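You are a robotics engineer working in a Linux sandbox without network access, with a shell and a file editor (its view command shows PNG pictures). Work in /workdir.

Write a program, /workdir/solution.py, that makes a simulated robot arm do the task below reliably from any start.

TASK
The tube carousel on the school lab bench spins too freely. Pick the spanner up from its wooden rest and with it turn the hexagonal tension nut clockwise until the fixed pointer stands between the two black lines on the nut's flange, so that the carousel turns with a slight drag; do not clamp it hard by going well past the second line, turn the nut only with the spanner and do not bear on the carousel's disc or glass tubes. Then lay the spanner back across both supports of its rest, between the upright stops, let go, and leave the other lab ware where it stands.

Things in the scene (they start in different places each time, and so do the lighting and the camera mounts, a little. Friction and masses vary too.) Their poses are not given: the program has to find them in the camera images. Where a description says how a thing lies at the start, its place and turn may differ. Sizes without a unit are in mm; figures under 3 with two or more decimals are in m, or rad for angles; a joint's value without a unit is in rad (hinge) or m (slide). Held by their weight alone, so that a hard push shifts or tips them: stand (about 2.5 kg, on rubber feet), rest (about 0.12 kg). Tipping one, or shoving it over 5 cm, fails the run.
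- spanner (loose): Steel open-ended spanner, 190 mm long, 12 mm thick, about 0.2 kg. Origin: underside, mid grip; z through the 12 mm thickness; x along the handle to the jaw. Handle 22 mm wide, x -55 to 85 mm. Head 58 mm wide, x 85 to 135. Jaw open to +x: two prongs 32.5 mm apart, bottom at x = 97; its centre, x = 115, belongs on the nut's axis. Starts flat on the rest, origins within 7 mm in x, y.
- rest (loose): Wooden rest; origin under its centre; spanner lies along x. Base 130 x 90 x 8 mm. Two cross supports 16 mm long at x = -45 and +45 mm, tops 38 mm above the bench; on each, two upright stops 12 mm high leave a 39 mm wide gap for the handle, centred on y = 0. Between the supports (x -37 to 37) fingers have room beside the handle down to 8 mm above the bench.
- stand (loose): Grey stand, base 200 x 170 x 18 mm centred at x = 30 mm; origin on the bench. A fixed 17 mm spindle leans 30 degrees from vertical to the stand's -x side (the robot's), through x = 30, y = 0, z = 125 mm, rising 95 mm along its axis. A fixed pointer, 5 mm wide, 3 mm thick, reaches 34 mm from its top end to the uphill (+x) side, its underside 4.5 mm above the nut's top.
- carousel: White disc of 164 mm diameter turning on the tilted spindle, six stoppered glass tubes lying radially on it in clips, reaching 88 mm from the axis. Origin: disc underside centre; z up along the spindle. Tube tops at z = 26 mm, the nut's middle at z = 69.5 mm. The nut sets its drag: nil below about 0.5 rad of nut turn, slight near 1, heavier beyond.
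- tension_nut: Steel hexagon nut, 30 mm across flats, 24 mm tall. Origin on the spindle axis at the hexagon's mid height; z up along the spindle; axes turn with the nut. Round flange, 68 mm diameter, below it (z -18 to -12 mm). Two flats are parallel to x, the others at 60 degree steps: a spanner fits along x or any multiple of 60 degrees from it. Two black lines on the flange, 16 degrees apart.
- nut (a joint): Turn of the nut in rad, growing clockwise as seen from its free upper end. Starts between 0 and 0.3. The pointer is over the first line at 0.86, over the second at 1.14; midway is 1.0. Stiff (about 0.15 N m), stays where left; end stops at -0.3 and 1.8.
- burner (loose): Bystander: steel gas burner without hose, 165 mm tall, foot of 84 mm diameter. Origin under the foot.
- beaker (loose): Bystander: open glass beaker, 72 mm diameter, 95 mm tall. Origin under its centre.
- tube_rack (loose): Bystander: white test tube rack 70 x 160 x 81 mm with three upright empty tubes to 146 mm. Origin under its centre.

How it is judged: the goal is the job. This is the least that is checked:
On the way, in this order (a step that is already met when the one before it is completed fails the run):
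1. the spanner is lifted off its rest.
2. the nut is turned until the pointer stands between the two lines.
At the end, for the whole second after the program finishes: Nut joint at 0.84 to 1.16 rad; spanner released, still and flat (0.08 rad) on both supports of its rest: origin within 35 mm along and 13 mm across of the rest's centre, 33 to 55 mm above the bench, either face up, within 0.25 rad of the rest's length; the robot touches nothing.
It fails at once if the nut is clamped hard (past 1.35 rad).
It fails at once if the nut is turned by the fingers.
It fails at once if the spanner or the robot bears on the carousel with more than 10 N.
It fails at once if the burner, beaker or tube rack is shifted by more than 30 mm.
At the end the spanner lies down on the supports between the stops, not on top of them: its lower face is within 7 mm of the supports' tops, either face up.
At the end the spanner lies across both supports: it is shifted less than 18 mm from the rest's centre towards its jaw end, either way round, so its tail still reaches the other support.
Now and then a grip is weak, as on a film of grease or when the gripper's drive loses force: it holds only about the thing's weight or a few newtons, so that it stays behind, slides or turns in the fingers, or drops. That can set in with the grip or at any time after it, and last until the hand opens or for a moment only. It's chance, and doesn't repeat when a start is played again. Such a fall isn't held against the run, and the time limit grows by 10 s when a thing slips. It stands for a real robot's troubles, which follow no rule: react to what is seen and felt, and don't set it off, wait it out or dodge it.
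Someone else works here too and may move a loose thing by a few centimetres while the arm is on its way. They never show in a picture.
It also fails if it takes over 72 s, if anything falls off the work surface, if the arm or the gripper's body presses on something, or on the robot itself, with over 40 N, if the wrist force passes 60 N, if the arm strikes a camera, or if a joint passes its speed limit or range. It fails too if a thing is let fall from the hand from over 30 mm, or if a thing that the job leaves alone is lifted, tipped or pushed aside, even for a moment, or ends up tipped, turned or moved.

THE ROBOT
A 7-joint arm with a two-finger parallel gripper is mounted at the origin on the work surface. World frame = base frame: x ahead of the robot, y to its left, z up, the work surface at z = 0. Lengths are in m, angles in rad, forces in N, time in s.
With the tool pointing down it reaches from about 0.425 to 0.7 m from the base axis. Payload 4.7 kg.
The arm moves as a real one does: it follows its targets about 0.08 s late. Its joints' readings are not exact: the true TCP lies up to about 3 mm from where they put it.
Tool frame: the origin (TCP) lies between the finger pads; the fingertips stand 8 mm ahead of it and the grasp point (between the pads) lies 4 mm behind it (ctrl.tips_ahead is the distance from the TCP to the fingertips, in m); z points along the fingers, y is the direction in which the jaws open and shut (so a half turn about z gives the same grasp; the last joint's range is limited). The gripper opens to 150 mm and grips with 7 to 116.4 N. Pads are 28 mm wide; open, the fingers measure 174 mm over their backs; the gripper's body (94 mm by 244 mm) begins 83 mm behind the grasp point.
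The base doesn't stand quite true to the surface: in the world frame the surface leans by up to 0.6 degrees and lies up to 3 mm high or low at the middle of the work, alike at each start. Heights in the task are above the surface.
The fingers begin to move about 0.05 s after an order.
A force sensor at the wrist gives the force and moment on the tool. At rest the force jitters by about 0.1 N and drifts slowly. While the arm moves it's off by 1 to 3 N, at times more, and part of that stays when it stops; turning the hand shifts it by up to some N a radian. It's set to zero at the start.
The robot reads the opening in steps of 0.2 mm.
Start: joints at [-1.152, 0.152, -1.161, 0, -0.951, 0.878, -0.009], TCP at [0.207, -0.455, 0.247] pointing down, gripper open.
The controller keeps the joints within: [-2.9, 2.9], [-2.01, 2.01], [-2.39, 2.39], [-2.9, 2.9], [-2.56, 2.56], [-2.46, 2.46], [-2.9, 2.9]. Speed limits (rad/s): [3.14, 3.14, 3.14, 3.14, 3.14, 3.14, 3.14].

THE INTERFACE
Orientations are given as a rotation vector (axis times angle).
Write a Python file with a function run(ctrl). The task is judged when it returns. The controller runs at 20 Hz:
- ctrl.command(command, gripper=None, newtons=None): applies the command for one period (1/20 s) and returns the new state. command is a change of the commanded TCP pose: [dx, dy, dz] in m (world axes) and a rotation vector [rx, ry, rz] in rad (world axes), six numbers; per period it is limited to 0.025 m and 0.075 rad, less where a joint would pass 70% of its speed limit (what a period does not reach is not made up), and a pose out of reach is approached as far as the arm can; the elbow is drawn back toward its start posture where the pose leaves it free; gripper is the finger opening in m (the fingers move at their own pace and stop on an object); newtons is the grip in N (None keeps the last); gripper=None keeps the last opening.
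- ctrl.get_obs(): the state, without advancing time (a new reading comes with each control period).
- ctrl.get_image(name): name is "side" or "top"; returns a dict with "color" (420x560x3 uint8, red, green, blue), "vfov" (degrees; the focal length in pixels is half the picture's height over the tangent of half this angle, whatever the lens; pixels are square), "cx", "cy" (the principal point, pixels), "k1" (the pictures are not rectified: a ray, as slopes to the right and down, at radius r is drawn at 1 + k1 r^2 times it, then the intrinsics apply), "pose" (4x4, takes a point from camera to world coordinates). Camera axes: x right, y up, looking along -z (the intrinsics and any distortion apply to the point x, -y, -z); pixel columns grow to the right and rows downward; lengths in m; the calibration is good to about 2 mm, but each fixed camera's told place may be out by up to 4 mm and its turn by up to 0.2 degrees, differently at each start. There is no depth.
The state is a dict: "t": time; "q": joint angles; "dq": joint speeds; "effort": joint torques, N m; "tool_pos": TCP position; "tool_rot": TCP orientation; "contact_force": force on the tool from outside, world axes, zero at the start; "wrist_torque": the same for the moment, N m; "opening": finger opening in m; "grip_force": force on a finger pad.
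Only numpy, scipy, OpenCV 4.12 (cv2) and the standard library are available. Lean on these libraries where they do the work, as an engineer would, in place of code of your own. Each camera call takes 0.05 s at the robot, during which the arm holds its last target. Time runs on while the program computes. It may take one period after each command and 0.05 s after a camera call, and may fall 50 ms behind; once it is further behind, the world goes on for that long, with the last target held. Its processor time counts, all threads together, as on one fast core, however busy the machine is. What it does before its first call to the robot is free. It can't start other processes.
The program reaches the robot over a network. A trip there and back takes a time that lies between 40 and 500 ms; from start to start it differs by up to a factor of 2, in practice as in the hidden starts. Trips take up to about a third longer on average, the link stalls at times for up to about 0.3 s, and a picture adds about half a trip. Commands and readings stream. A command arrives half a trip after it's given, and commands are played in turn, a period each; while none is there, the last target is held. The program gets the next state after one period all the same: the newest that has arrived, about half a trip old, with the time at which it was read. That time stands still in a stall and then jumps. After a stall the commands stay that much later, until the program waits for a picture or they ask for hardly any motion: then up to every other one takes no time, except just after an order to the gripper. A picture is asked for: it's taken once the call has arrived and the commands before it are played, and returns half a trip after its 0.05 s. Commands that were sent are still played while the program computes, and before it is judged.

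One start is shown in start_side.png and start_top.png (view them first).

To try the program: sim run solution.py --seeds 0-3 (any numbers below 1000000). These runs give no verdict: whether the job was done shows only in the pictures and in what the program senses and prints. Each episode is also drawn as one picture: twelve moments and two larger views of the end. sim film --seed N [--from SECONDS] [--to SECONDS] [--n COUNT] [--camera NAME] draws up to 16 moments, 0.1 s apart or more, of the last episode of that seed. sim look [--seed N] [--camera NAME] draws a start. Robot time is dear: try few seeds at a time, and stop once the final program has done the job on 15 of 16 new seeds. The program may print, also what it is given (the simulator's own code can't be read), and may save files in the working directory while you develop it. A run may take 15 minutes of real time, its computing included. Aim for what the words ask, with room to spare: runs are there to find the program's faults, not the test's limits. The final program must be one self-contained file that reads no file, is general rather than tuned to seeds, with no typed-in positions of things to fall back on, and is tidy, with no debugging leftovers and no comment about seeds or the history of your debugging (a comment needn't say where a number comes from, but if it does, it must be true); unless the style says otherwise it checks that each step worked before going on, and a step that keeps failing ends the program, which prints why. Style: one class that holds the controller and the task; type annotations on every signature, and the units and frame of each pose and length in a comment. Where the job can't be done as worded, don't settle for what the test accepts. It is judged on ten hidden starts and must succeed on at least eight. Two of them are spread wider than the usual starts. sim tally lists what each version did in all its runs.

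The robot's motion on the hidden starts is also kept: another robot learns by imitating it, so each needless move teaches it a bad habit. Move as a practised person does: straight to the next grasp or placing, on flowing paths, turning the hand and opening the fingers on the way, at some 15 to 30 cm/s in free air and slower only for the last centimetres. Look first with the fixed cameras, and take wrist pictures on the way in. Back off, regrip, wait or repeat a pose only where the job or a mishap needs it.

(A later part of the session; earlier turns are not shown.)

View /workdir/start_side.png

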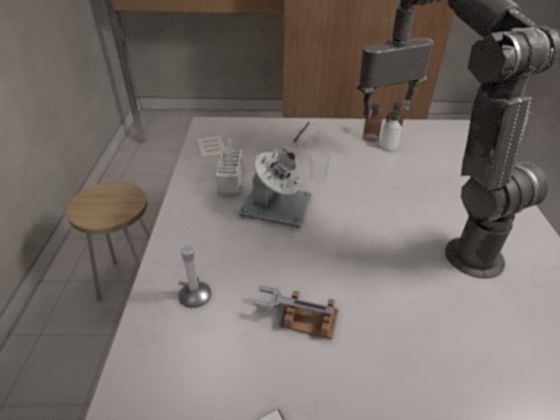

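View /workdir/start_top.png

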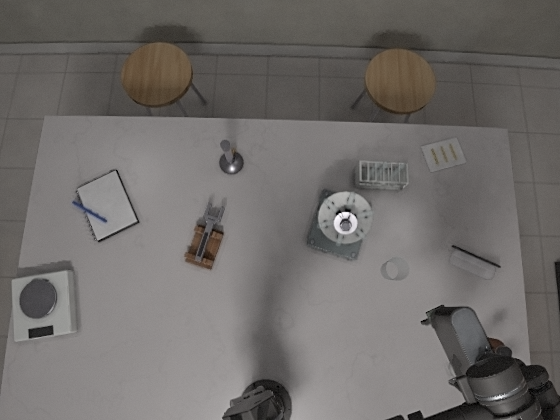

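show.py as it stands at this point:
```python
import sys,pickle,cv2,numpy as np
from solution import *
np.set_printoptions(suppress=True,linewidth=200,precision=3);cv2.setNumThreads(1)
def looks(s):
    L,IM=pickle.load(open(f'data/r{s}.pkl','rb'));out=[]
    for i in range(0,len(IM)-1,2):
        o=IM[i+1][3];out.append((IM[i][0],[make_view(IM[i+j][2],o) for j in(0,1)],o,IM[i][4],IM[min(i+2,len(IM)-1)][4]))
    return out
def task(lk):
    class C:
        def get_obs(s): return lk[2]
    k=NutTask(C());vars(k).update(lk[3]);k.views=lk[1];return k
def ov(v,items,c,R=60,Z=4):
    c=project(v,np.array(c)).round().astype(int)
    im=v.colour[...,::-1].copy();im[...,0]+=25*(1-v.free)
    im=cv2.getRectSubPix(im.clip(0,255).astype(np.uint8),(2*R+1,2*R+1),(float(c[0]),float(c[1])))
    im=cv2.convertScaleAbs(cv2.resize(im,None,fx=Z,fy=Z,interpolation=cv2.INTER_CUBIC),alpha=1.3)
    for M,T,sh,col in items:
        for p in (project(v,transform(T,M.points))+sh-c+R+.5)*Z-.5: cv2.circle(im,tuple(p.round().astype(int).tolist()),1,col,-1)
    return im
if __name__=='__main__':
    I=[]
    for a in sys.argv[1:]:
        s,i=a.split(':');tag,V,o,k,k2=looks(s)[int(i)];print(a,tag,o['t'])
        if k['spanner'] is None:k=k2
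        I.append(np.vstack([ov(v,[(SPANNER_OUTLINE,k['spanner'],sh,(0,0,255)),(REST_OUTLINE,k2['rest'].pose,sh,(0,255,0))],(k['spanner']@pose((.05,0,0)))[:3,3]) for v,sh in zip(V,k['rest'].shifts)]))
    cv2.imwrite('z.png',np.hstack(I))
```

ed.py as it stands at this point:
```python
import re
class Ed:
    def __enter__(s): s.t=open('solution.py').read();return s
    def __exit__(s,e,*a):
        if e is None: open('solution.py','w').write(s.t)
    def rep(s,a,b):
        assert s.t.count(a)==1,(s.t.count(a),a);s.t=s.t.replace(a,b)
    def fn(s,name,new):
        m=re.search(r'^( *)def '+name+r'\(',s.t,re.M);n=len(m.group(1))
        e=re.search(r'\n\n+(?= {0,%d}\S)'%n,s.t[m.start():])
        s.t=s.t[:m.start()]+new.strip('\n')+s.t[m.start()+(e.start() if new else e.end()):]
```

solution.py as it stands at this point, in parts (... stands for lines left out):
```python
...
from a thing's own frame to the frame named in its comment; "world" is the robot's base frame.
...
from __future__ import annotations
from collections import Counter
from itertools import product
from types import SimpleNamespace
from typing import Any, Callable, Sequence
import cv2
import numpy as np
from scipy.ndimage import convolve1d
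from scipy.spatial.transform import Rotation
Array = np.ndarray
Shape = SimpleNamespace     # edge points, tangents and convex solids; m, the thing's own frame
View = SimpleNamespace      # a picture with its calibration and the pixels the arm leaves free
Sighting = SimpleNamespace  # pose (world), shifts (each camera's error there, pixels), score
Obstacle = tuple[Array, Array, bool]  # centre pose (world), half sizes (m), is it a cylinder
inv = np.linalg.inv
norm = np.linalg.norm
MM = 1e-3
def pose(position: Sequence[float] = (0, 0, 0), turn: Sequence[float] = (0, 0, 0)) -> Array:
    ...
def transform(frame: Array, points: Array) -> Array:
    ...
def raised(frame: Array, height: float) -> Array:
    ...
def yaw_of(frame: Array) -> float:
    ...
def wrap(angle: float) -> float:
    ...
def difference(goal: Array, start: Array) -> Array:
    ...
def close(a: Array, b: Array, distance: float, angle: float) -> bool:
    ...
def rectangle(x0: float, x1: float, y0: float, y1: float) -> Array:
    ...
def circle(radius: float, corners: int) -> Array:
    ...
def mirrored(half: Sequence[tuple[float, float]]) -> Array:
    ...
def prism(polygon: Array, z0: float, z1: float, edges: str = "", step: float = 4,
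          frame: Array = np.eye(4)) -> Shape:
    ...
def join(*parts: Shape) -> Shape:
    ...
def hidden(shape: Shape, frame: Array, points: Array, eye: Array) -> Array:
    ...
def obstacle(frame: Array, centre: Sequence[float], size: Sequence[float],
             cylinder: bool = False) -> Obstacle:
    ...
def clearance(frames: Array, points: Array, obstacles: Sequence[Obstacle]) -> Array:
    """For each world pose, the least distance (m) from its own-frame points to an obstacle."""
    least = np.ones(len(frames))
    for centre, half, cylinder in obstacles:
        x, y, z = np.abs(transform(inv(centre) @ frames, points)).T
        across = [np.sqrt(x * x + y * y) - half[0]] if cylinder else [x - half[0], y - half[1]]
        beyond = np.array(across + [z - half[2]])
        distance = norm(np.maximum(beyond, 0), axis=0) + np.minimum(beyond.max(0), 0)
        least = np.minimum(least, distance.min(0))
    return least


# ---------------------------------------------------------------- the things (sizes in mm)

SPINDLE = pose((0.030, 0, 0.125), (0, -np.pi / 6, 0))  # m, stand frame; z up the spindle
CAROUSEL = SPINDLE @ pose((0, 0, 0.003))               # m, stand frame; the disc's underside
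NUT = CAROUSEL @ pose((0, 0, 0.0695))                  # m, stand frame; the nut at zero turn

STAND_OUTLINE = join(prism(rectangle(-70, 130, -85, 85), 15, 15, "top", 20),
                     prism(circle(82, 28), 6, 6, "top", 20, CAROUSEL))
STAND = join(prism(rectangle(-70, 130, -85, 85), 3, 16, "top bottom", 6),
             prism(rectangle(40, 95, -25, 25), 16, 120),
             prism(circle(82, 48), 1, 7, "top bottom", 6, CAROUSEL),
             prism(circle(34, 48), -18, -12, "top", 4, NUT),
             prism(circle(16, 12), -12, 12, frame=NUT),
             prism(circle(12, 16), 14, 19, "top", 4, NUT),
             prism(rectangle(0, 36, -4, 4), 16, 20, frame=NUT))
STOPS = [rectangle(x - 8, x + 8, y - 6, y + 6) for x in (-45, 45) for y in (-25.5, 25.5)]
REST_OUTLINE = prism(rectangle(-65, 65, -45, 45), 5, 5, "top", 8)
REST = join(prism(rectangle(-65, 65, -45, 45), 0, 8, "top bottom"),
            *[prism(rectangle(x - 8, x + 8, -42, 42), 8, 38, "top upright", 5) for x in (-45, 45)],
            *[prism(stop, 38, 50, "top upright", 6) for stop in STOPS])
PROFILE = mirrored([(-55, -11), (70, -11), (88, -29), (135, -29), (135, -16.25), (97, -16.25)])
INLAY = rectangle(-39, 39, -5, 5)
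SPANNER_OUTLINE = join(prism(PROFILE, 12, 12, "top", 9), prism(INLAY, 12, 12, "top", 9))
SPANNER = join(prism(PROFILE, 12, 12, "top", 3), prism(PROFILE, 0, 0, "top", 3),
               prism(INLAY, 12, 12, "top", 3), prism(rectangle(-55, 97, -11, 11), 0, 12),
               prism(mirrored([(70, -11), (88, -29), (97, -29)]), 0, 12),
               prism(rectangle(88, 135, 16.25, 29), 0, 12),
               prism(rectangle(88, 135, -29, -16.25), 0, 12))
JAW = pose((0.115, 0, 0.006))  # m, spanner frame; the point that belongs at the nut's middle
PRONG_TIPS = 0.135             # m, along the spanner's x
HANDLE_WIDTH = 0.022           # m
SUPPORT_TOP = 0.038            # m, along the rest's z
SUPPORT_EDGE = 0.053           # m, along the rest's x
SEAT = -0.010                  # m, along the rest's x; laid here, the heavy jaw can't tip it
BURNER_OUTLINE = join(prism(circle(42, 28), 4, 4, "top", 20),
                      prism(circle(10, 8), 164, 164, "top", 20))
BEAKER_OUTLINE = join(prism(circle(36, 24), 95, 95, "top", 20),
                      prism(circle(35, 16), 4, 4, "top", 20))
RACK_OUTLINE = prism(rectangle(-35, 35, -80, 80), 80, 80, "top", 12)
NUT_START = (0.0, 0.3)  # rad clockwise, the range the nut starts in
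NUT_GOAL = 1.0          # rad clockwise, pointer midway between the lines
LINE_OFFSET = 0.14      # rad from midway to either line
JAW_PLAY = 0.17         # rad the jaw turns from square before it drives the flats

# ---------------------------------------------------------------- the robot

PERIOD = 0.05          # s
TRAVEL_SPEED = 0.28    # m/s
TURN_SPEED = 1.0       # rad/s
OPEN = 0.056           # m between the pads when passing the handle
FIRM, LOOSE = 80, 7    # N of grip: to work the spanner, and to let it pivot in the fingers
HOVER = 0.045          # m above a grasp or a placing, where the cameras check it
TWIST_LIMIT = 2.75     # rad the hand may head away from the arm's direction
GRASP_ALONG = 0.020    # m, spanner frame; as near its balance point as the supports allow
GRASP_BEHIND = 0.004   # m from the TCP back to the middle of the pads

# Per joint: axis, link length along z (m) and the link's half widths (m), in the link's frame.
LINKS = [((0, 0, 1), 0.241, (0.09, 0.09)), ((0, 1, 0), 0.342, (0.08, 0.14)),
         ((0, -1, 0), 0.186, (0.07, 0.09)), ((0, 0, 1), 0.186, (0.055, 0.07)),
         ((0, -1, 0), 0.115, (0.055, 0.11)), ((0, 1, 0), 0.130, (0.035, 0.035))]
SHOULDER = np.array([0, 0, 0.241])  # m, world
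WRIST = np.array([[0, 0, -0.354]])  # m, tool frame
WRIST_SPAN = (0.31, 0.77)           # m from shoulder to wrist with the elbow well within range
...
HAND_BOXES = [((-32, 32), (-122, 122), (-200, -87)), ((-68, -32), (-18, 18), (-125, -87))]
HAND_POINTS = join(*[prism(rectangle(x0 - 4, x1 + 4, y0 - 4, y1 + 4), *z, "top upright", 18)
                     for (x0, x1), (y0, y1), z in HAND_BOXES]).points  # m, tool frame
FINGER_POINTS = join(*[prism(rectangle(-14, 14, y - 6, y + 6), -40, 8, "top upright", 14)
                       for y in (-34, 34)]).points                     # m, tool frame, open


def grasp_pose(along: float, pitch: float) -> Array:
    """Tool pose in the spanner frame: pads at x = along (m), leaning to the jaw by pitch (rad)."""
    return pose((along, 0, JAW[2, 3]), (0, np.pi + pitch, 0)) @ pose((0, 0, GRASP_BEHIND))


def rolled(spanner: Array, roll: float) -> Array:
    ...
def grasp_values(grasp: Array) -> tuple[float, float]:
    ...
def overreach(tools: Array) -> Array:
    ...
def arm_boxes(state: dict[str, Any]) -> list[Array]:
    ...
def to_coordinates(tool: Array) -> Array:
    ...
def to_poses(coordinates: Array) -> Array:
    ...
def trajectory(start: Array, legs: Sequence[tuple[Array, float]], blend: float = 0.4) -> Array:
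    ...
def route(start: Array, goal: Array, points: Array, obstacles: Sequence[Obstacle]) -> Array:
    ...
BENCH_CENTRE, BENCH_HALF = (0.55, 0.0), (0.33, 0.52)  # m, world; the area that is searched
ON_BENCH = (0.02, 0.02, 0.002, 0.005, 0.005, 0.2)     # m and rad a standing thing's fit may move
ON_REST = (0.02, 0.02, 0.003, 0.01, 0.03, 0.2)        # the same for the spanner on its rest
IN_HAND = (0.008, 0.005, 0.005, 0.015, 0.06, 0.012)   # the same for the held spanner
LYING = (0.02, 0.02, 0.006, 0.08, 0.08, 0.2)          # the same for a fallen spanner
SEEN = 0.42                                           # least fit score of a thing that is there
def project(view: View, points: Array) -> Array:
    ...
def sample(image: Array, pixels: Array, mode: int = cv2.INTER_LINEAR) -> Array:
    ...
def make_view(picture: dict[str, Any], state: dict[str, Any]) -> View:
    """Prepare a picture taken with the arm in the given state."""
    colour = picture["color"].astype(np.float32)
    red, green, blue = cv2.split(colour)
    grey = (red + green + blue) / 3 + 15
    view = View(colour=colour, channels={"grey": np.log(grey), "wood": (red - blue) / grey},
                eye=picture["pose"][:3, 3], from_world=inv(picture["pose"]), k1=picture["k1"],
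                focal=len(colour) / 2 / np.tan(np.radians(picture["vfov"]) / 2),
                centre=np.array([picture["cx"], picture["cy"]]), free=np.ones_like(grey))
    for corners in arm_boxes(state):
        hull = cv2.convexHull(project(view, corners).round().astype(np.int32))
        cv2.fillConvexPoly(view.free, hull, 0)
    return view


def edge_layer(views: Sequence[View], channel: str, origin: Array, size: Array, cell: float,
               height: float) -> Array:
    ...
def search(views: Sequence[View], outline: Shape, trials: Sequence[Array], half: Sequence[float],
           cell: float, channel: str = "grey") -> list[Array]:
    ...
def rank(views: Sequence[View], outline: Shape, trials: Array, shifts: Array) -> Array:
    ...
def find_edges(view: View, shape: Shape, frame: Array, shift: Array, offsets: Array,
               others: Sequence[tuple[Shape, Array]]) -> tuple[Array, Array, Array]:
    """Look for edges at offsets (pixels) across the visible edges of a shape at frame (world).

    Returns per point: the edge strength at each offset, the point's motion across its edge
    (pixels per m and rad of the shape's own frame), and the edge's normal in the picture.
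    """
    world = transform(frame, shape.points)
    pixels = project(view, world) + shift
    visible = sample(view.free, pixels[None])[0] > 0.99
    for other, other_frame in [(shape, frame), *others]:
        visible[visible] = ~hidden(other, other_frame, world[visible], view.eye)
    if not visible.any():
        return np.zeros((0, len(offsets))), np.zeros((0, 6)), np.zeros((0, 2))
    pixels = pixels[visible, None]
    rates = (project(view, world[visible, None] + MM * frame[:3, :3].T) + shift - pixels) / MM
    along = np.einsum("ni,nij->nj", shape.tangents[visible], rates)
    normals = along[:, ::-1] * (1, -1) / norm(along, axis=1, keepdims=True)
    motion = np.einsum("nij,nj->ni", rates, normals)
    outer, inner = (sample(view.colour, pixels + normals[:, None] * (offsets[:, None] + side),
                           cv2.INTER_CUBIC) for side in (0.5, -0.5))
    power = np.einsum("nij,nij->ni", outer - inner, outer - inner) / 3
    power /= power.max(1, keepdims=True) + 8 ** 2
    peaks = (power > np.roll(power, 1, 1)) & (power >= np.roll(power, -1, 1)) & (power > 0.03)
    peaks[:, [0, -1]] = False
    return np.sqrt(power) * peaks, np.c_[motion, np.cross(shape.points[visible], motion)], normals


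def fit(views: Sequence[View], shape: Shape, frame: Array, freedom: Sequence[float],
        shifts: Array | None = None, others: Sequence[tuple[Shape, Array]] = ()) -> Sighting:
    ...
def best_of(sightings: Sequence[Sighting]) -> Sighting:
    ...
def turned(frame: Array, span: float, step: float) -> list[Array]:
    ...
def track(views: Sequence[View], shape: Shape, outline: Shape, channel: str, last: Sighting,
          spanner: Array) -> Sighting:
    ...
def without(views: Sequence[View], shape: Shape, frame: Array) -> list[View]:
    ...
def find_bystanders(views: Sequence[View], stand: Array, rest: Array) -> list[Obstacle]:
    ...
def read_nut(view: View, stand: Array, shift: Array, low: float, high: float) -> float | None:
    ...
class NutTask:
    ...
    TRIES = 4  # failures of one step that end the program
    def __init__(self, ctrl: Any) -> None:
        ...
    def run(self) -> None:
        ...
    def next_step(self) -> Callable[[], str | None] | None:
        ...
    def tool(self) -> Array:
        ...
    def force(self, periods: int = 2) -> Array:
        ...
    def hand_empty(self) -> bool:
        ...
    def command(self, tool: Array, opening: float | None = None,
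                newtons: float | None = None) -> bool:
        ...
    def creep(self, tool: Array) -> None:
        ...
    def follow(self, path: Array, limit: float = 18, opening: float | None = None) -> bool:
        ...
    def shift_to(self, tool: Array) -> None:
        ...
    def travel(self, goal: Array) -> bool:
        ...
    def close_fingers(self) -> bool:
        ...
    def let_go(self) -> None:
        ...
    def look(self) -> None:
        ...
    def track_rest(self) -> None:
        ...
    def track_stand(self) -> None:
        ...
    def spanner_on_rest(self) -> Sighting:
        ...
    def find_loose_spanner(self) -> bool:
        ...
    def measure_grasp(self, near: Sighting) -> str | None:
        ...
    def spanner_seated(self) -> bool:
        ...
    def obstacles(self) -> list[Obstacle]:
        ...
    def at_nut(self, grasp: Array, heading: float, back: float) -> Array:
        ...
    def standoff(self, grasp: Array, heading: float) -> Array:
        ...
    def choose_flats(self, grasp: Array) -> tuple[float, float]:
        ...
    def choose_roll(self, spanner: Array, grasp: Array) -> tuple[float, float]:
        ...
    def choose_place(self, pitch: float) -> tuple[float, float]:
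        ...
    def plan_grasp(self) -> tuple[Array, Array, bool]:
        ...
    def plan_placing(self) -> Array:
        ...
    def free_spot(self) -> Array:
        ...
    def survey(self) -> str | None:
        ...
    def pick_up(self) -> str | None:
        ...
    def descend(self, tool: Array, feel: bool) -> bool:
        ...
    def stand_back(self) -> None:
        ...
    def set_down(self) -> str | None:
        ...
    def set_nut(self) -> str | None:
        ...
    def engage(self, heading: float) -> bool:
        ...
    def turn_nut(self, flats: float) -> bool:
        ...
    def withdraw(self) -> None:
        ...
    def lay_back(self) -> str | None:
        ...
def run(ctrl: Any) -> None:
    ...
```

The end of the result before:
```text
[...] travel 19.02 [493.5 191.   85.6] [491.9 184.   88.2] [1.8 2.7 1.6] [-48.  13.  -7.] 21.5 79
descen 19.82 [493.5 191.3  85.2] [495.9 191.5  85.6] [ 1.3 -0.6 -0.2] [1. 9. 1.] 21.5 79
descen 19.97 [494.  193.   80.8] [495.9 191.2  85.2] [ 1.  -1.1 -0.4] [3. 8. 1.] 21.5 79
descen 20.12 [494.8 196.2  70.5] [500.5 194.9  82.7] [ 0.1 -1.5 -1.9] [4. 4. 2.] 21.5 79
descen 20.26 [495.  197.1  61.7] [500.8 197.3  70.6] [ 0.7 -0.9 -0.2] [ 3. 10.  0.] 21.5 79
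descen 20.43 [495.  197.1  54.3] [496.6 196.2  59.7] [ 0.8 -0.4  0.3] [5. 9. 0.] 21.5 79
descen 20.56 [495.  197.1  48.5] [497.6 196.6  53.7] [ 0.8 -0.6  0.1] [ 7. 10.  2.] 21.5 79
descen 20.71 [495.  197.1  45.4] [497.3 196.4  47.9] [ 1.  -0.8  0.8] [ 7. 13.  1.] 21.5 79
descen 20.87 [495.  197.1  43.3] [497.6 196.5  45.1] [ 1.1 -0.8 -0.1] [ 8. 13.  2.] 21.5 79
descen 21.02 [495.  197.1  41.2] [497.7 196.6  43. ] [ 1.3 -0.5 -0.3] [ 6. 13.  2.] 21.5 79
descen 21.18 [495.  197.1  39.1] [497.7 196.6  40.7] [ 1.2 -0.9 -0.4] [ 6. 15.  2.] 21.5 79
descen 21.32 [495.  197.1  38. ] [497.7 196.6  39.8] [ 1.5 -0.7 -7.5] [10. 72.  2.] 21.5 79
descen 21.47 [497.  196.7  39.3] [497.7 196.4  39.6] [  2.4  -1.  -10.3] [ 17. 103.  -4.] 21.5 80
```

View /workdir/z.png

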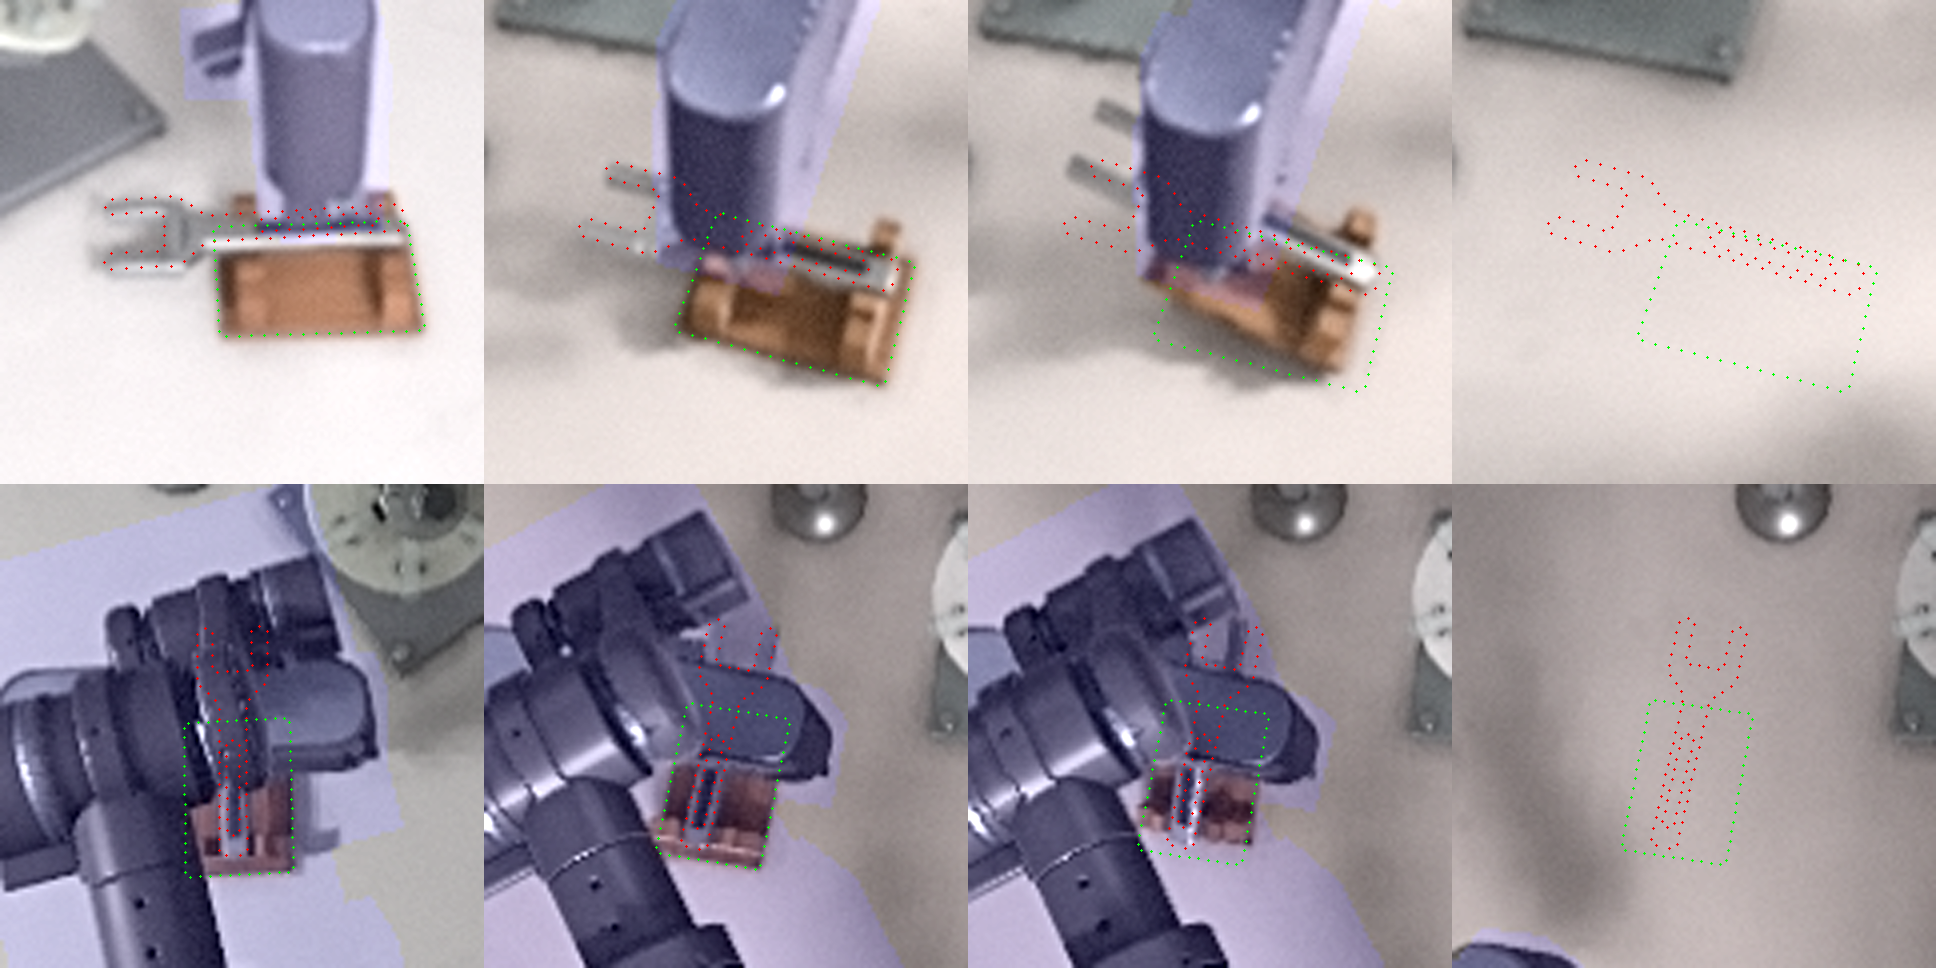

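```bash
cd /workdir; cat > t7.py <<'E'
from show import *
L,IM,_,_=pickle.load(open('e1.pkl','rb'))
D=[([make_view(i,o) for i in ims],o) for tag,ims,o in IM if tag in('grip','lifted','pre','a','b')]
D+=[(l[1],l[2]) for l in looks(0)[1:]]+[(l[1],l[2]) for l in looks(1)[1:4]]+[(l[1],l[2]) for l in looks(2)[1:5]]
def frames(o):
    F=[];f=np.eye(4)
    for a,(ax,l,_) in zip(o['q'],LINKS): f=f@pose(turn=np.array(ax)*a);F.append(f);f=f@pose((0,0,l))
    return F+[pose(o['tool_pos'],o['tool_rot'])]
def ortho(v,T,u,w,a,b):
    X,Y=np.meshgrid(np.arange(*a,.5),np.arange(*b,.5));P=(X[...,None]*np.array(u)+Y[...,None]*np.array(w))*1e-3
    im=(sample(v.colour,project(v,P@T[:3,:3].T+T[:3,3]),cv2.INTER_CUBIC)*1.5).clip(0,255)[...,::-1].astype(np.uint8).copy()
    im[(X%20==0)&(Y%4==0)|(Y%20==0)&(X%4==0)]=(0,255,255);im[(X%100==0)|(Y%100==0)]=(0,0,255);return im
V,o=D[2];F=frames(o);V1,o1=D[0];F1=frames(o1);V4,o4=D[4];F4=frames(o4)
X,Y,Z=np.eye(3);A=(-140,140)
top=[ortho(V[1],F[3],Y,Z,A,(-20,260)),ortho(V[1],F[4],Y,Z,A,(-80,200)),ortho(V[1],F[2],Y,Z,A,(-60,220)),ortho(V4[1],F4[6]@pose((0,0,-.198)),Y,X,A,A)]
sid=[ortho(V[0],F[3],X,Z,A,(-20,260)),ortho(V[0],F[4],X,Z,A,(-80,200)),ortho(V[0],F[5],X,Z,A,(-60,220)),ortho(D[3][0][0],frames(D[3][1])[6]@pose((.03,0,0)),Y,Z,A,(-260,20))]
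cv2.imwrite('z.png',np.vstack([np.hstack(top),np.hstack(sid)]))
E
python3 t7.py
```

View /workdir/z.png

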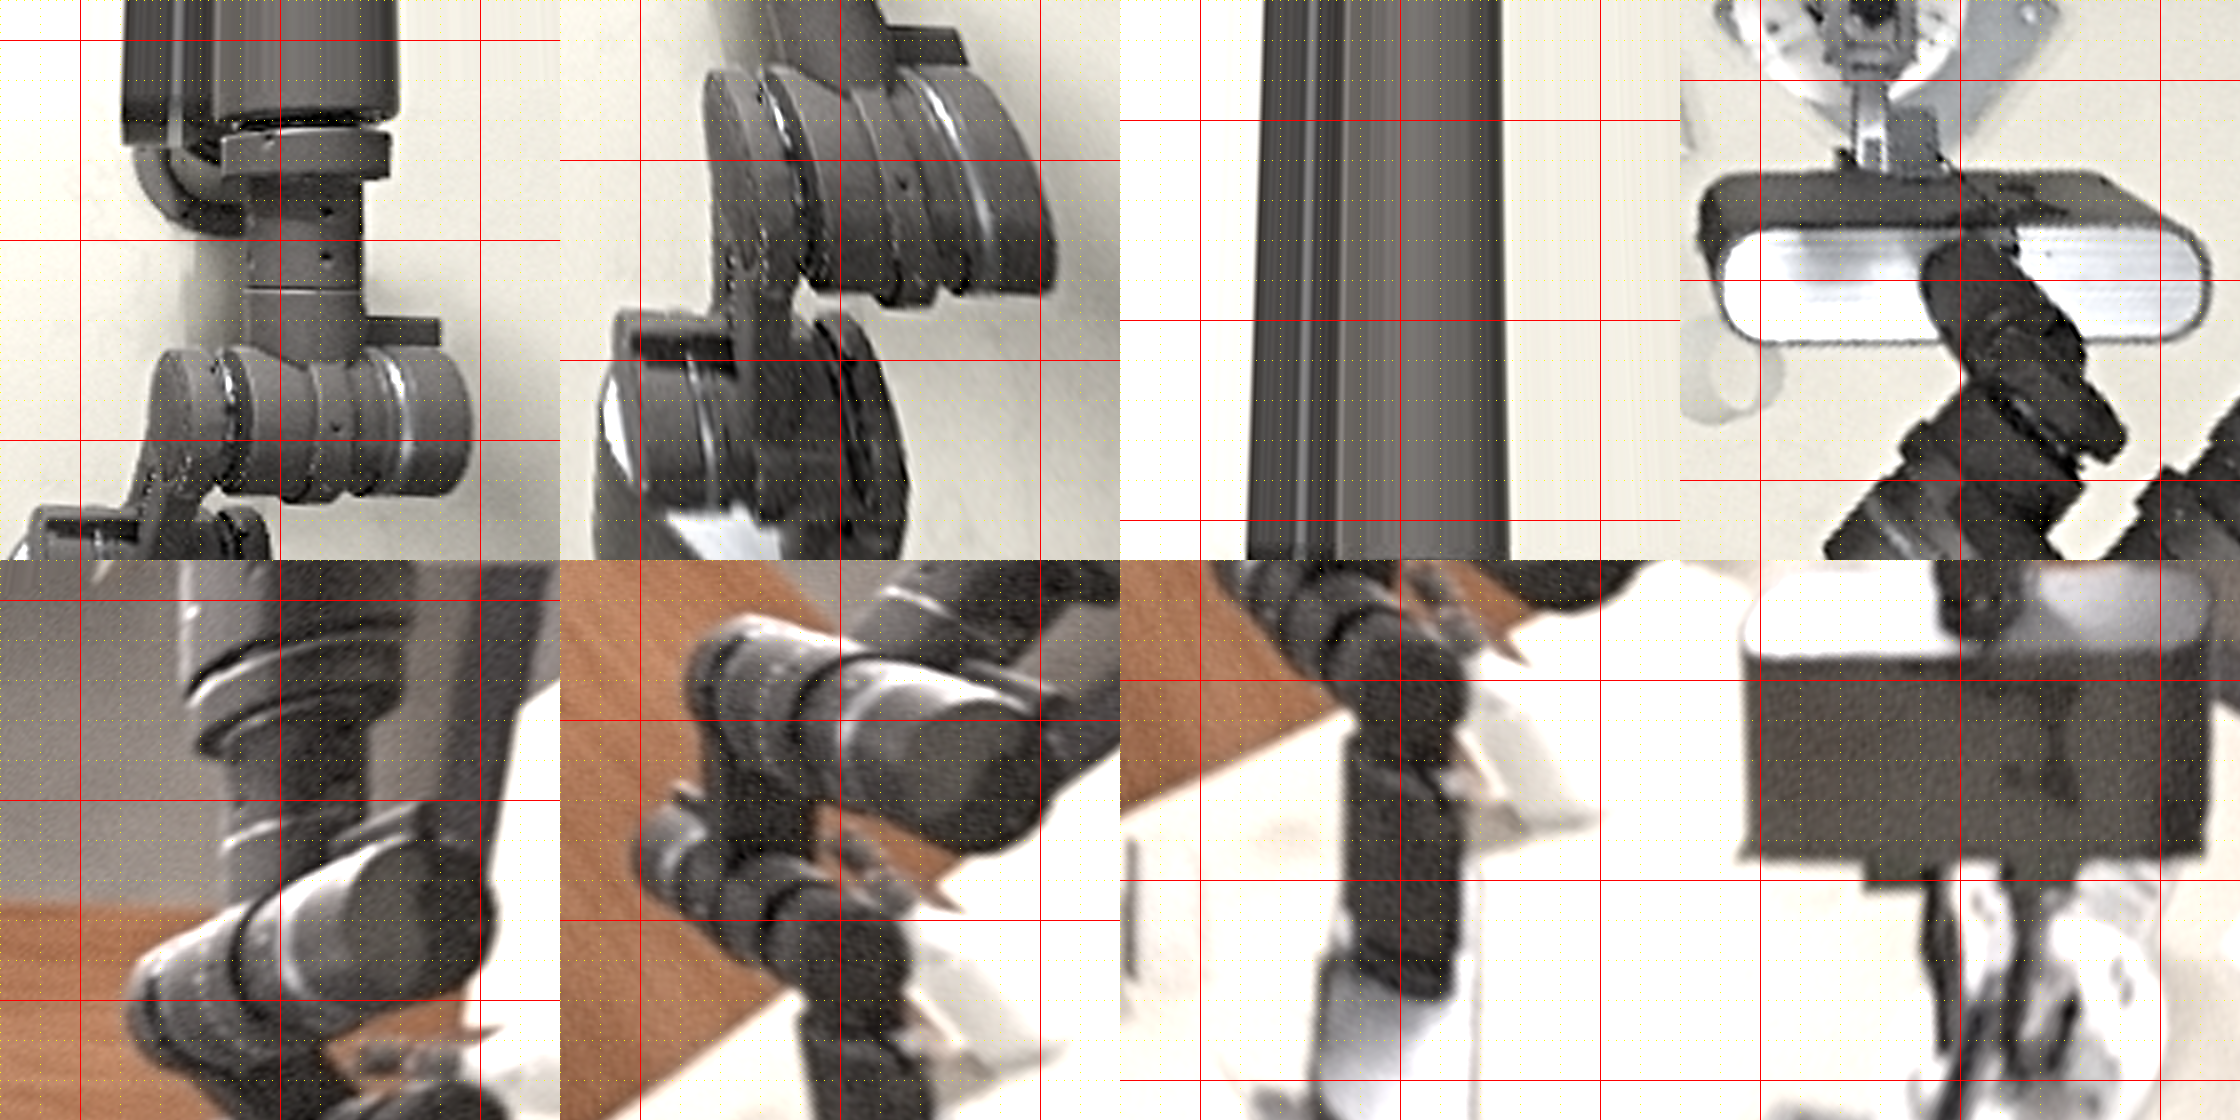

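```bash
cd /workdir; python3 - <<'E'
from ed import Ed
import re
with Ed() as e:
    a=e.t.index('# Per joint: axis');b=e.t.index('def grasp_pose')
    e.t=e.t[:a]+'''START_JOINTS = (-1.152, 0.152, -1.161, 0, -0.951, 0.878, -0.009)  # rad, the first command's origin
# Per joint: its axis, and the offset (m, in the link's frame) to the next joint or the TCP.
LINKS = [((0, 0, 1), (0, 0.0102, 0.2410)), ((0, 1, 0), (0, 0, 0.3416)), ((0, -1, 0), (0, 0, 0.1862)),
         ((0, 0, 1), (0, 0, 0.1862)), ((0, -1, 0), (0, -0.0054, 0.1148)),
         ((0, 1, 0), (0, 0, 0.1770)), ((0, 0, 1), (0, 0, 0.1770))]
# The arm's outline as cylinders: link number, both ends (mm, in the link's frame), radius (mm).
ARM = [(0, (0, 0, 0), (0, 0, 300), 85), (1, (0, 0, 0), (0, 0, 400), 110),
       (2, (0, 0, 0), (0, 0, 254), 48), (2, (0, -62, 0), (0, -62, 260), 28),
       (3, (0, 0, 0), (0, 0, 186), 31), (3, (0, -68, 186), (0, 82, 186), 39),
       (3, (0, 0, 150), (0, 72, 150), 18), (4, (0, -52, 0), (0, -52, 115), 26),
       (4, (0, -112, 115), (0, 22, 115), 35), (4, (0, -110, 85), (0, -52, 85), 16),
       (5, (0, 0, 0), (0, 0, 160), 27)]
SHOULDER = np.array([0, 0, 0.241])  # m, world
WRIST = np.array([[0, 0, -0.354]])  # m, tool frame
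WRIST_SPAN = (0.31, 0.77)           # m from shoulder to wrist with the elbow well within range

# The gripper's body as the cameras see it, in the tool frame: a block with rounded corners.
HAND_PROFILE = np.array([(x + 24 * np.cos(angle), y + 24 * np.sin(angle))
                         for quarter, (x, y) in enumerate(((5, 98), (-5, 98), (-5, -98), (5, -98)))
                         for angle in (quarter + np.linspace(0, 1, 7)) * np.pi / 2])  # mm
HAND = prism(HAND_PROFILE, -197, -110, "top bottom", 6)
# Room for the body and the bracket on it, and for the open fingers: points in m, tool frame.
HAND_POINTS = join(prism(rectangle(-34, 34, -124, 124), -200, -87, "top upright", 18),
                   prism(rectangle(-70, -34, -20, 20), -125, -87, "top upright", 18)).points
FINGER_POINTS = join(*[prism(rectangle(-14, 14, y - 6, y + 6), -40, 8, "top upright", 14)
                       for y in (-OPEN / 2 / MM - 6, OPEN / 2 / MM + 6)]).points


'''+e.t[b:]
    e.fn('arm_boxes','''
def link_poses(joints: Sequence[float]) -> list[Array]:
    """World poses of the links, and last of the tool, for joint angles (rad)."""
    frames, frame = [], np.eye(4)
    for angle, (axis, offset) in zip(joints, LINKS):
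        frames.append(frame @ pose(turn=np.array(axis) * angle))
        frame = frames[-1] @ pose(offset)
    return frames + [frame]


def robot_parts(state: dict[str, Any]) -> list[Array]:
    """Corner points (m, world) of convex parts that cover the arm, the hand and the fingers."""
    frames, parts = link_poses(state["q"]), []
    for link, start, end, radius in ARM:
        ring = circle(radius, 12) @ np.eye(3)[np.equal(start, end)]
        parts.append(transform(frames[link], np.vstack([ring + start, ring + end]) * MM))
    gap = state["opening"] / MM / 2
    boxes = [((-67, -25), (-17, 17), (-120, -90)), ((-24, 24), (-gap - 40, gap + 40), (-110, -92)),
             ((-15, 15), (gap, gap + 17), (-95, 9)), ((-15, 15), (-gap - 17, -gap), (-95, 9))]
    corners = [np.array(list(product(*box))) * MM for box in boxes]  # m, tool frame
    body = HAND.points + 2 * MM * np.sign(HAND.points - HAND.points.mean(0))
    return parts + [transform(frames[-1], points) for points in corners + [body]]
''')
    e.rep('''free=np.ones_like(grey))
    for corners in arm_boxes(state):
        hull = cv2.convexHull(project(view, corners).round().astype(np.int32))
        cv2.fillConvexPoly(view.free, hull, 0)
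''','''free=np.ones_like(grey),
                free_for_hand=np.ones_like(grey))
    for index, corners in enumerate(robot_parts(state)):
        hull = cv2.convexHull(project(view, corners).round().astype(np.int32))
        cv2.fillConvexPoly(view.free, hull, 0)
        if index < len(ARM):
            cv2.fillConvexPoly(view.free_for_hand, hull, 0)
''')
    e.rep("OPEN = 0.056 ","OPEN = 0.048 ")
    e.rep('''    outer, inner = (sample(view.colour, pixels + normals[:, None] * (offsets[:, None] + side),
                           cv2.INTER_CUBIC) for side in (0.5, -0.5))
    power = np.einsum("nij,nij->ni", outer - inner, outer - inner) / 3
    power /= power.max(1, keepdims=True) + 8 ** 2
    peaks = (power > np.roll(power, 1, 1)) & (power >= np.roll(power, -1, 1)) & (power > 0.03)
    peaks[:, [0, -1]] = False
    return np.sqrt(power) * peaks, np.c_''','''    line = pixels + normals[:, None] * offsets[:, None]
    changes = [sample(view.colour, line + unit[:, None] / 2, cv2.INTER_CUBIC)
               - sample(view.colour, line - unit[:, None] / 2, cv2.INTER_CUBIC)
               for unit in (normals, normals[:, ::-1] * (1, -1))]
    across, lengthwise = (np.einsum("nij,nij->ni", change, change) / 3 for change in changes)
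    peaks = (across > np.roll(across, 1, 1)) & (across >= np.roll(across, -1, 1))
    peaks[:, [0, -1]] = False
    power = np.maximum(across - 3 * lengthwise - 3, 0) / (across.max(1, keepdims=True) + 8 ** 2)
    return np.sqrt(power) * peaks, np.c_''')
E
cat > t8.py <<'E'
from show import *
import solution as S
D=looks(0)[1:]+looks(1)[1:4]+looks(2)[1:3]
def hv(V): return [View(**{**vars(v),'free':v.free_for_hand}) for v in V]
def mk(w=29,l=122,r=24,z0=-197,z1=-110):
    P=np.array([(x*(w-r)+r*np.cos(a),y*(l-r)+r*np.sin(a)) for q,(x,y) in enumerate(((1,1),(-1,1),(-1,-1),(1,-1))) for a in (q+np.linspace(0,1,7))*np.pi/2]);return prism(P,z0,z1,'top bottom',6)
def go(k):
    H=mk(**k);return [fit(hv(V),H,pose(o['tool_pos'],o['tool_rot']),(.005,.005,.005,.003,.003,.003),(a['stand'] if 'set_nut' in tag else a['rest']).shifts) for tag,V,o,a,b in D]
sc=lambda k:np.mean([f.score for f in go(k)]) if k['r']<k['w'] else 0
k=dict(w=29,l=122,r=24,z0=-197,z1=-110);b=sc(k);print(b)
for step in(2,1,.5):
    for n in k:
        for d in(step,-step):
            while (c:=sc({**k,n:k[n]+d}))>b: b=c;k[n]+=d
print(k,b)
I=[]
for f,(tag,V,o,a,b) in zip(go(k),D):
    T=pose(o['tool_pos'],o['tool_rot']);x=''
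    if a['grasp'] is not None:
        T2=T.copy();T2[:3,3]=f.pose[:3,3];p=fit(V,SPANNER,T2@inv(grasp_pose(.015,0)),IN_HAND,f.shifts);x=((inv(p.pose)@T2)[:3,3]*1e3,round(p.score,2))
    else:
        p=task((tag,V,o,a)).spanner_on_rest();x=('rest',(inv(a['rest'].pose)@p.pose)[:3,3]*1e3,round(p.score,2))
    r=fit(V,REST,a['rest'].pose,ON_BENCH,a['rest'].shifts,[(SPANNER,p.pose)]);s=fit(V,STAND,a['stand'].pose,ON_BENCH,a['stand'].shifts,[(SPANNER,p.pose)])
    print(tag[1],round(f.score,2),(difference(f.pose,T)*1e3).round(1),x,round(r.score,2),(difference(r.pose,a['rest'].pose)*1e3)[[0,1,2,5]].round(1),round(s.score,2))
    I.append(np.vstack([ov(v,[(mk(**k),f.pose,sh,(0,0,255))],(T@pose((0,0,-.15)))[:3,3],R=85,Z=3) for v,sh in zip(V,f.shifts)]))
cv2.imwrite('z.png',np.hstack([I[i] for i in(0,2,6,9)]));print(link_poses(START_JOINTS)[-1])
E
OMP_NUM_THREADS=1 python3 t8.py
```

View /workdir/z.png

```text
0.3931683694139741
{'w': 30, 'l': 121.0, 'r': 28, 'z0': -202.5, 'z1': -110} 0.49890835968519304
pick_up 0.54 [ 3.7  0.6 10.9  1.5 -0.6 -0.5] ('rest', array([ 0.008,  3.913, 38.432]), np.float64(0.46)) 0.47 [ 0.2  0.3 -0.7 -8.2] 0.55
pick_up 0.58 [ 3.1 -2.1  9.1 -0.8  2.5 -0.8] (array([19.755, -0.314, 10.391]), np.float64(0.44)) 0.49 [-0.1  0.3 -0.4 -3.4] 0.55
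set_nut 0.43 [-2.4  5.4 13.9 -2.6 -2.5 -0.9] (array([20.195, -0.334, 10.846]), np.float64(0.44)) 0.49 [-0.2  0.4 -0.2 -3. ] 0.47
set_nut 0.52 [-2.1  5.8 10.7 -1.4 -2.6 -2.7] (array([16.692,  0.5  , 10.475]), np.float64(0.41)) 0.48 [-0.1  0.5 -0.5 -2.1] 0.55
lay_back 0.53 [ 3.4 -1.8  9.2 -0.6  1.5 -1.6] (array([20.114, -1.317, 11.719]), np.float64(0.44)) 0.48 [-0.1  0.3 -0.1 -4.2] 0.55
lay_back 0.45 [ 4.7 -2.6  7.7  1.3  0.2 -0. ] ('rest', array([-5.694, -1.318, 37.094]), np.float64(0.44)) 0.46 [ 0.3  0.3 -0.  -7.5] 0.55
pick_up 0.49 [ 0.1 -1.1 10.5  0.2 -1.9 -1.6] ('rest', array([-1.124, -3.773, 43.306]), np.float64(0.42)) 0.5 [-0.2 -0.3  0.1 -3.7] 0.48
pick_up 0.46 [ 1.6 -0.9  9.9  1.7  1.  -1. ] ('rest', array([ -1.675, -10.123,  36.333]), np.float64(0.39)) 0.44 [ 0.  -1.3 -1.   7. ] 0.49
pick_up 0.52 [ 2.3 -2.7 10.4  0.2 -0.5 -2. ] ('rest', array([-0.136, -3.838, 43.003]), np.float64(0.44)) 0.46 [-0.1  0.2 -0.   6.8] 0.48
pick_up 0.48 [ 4.  -0.6 10.1 -1.6 -0.4  1.1] ('rest', array([-3.683,  0.972, 40.425]), np.float64(0.43)) 0.54 [ 0.1 -0.  -0.6  5.5] 0.57
pick_up 0.51 [ 5.4 -0.  13.9 -0.2 -0.1  0.7] ('rest', array([-2.478, -0.783, 42.509]), np.float64(0.42)) 0.46 [ 3.  -1.8 -1.4 11.1] 0.53
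[[-0.415  0.91  -0.     0.208]
 [ 0.91   0.415  0.    -0.455]
 [ 0.     0.    -1.     0.246]
 [ 0.     0.     0.     1.   ]]
```

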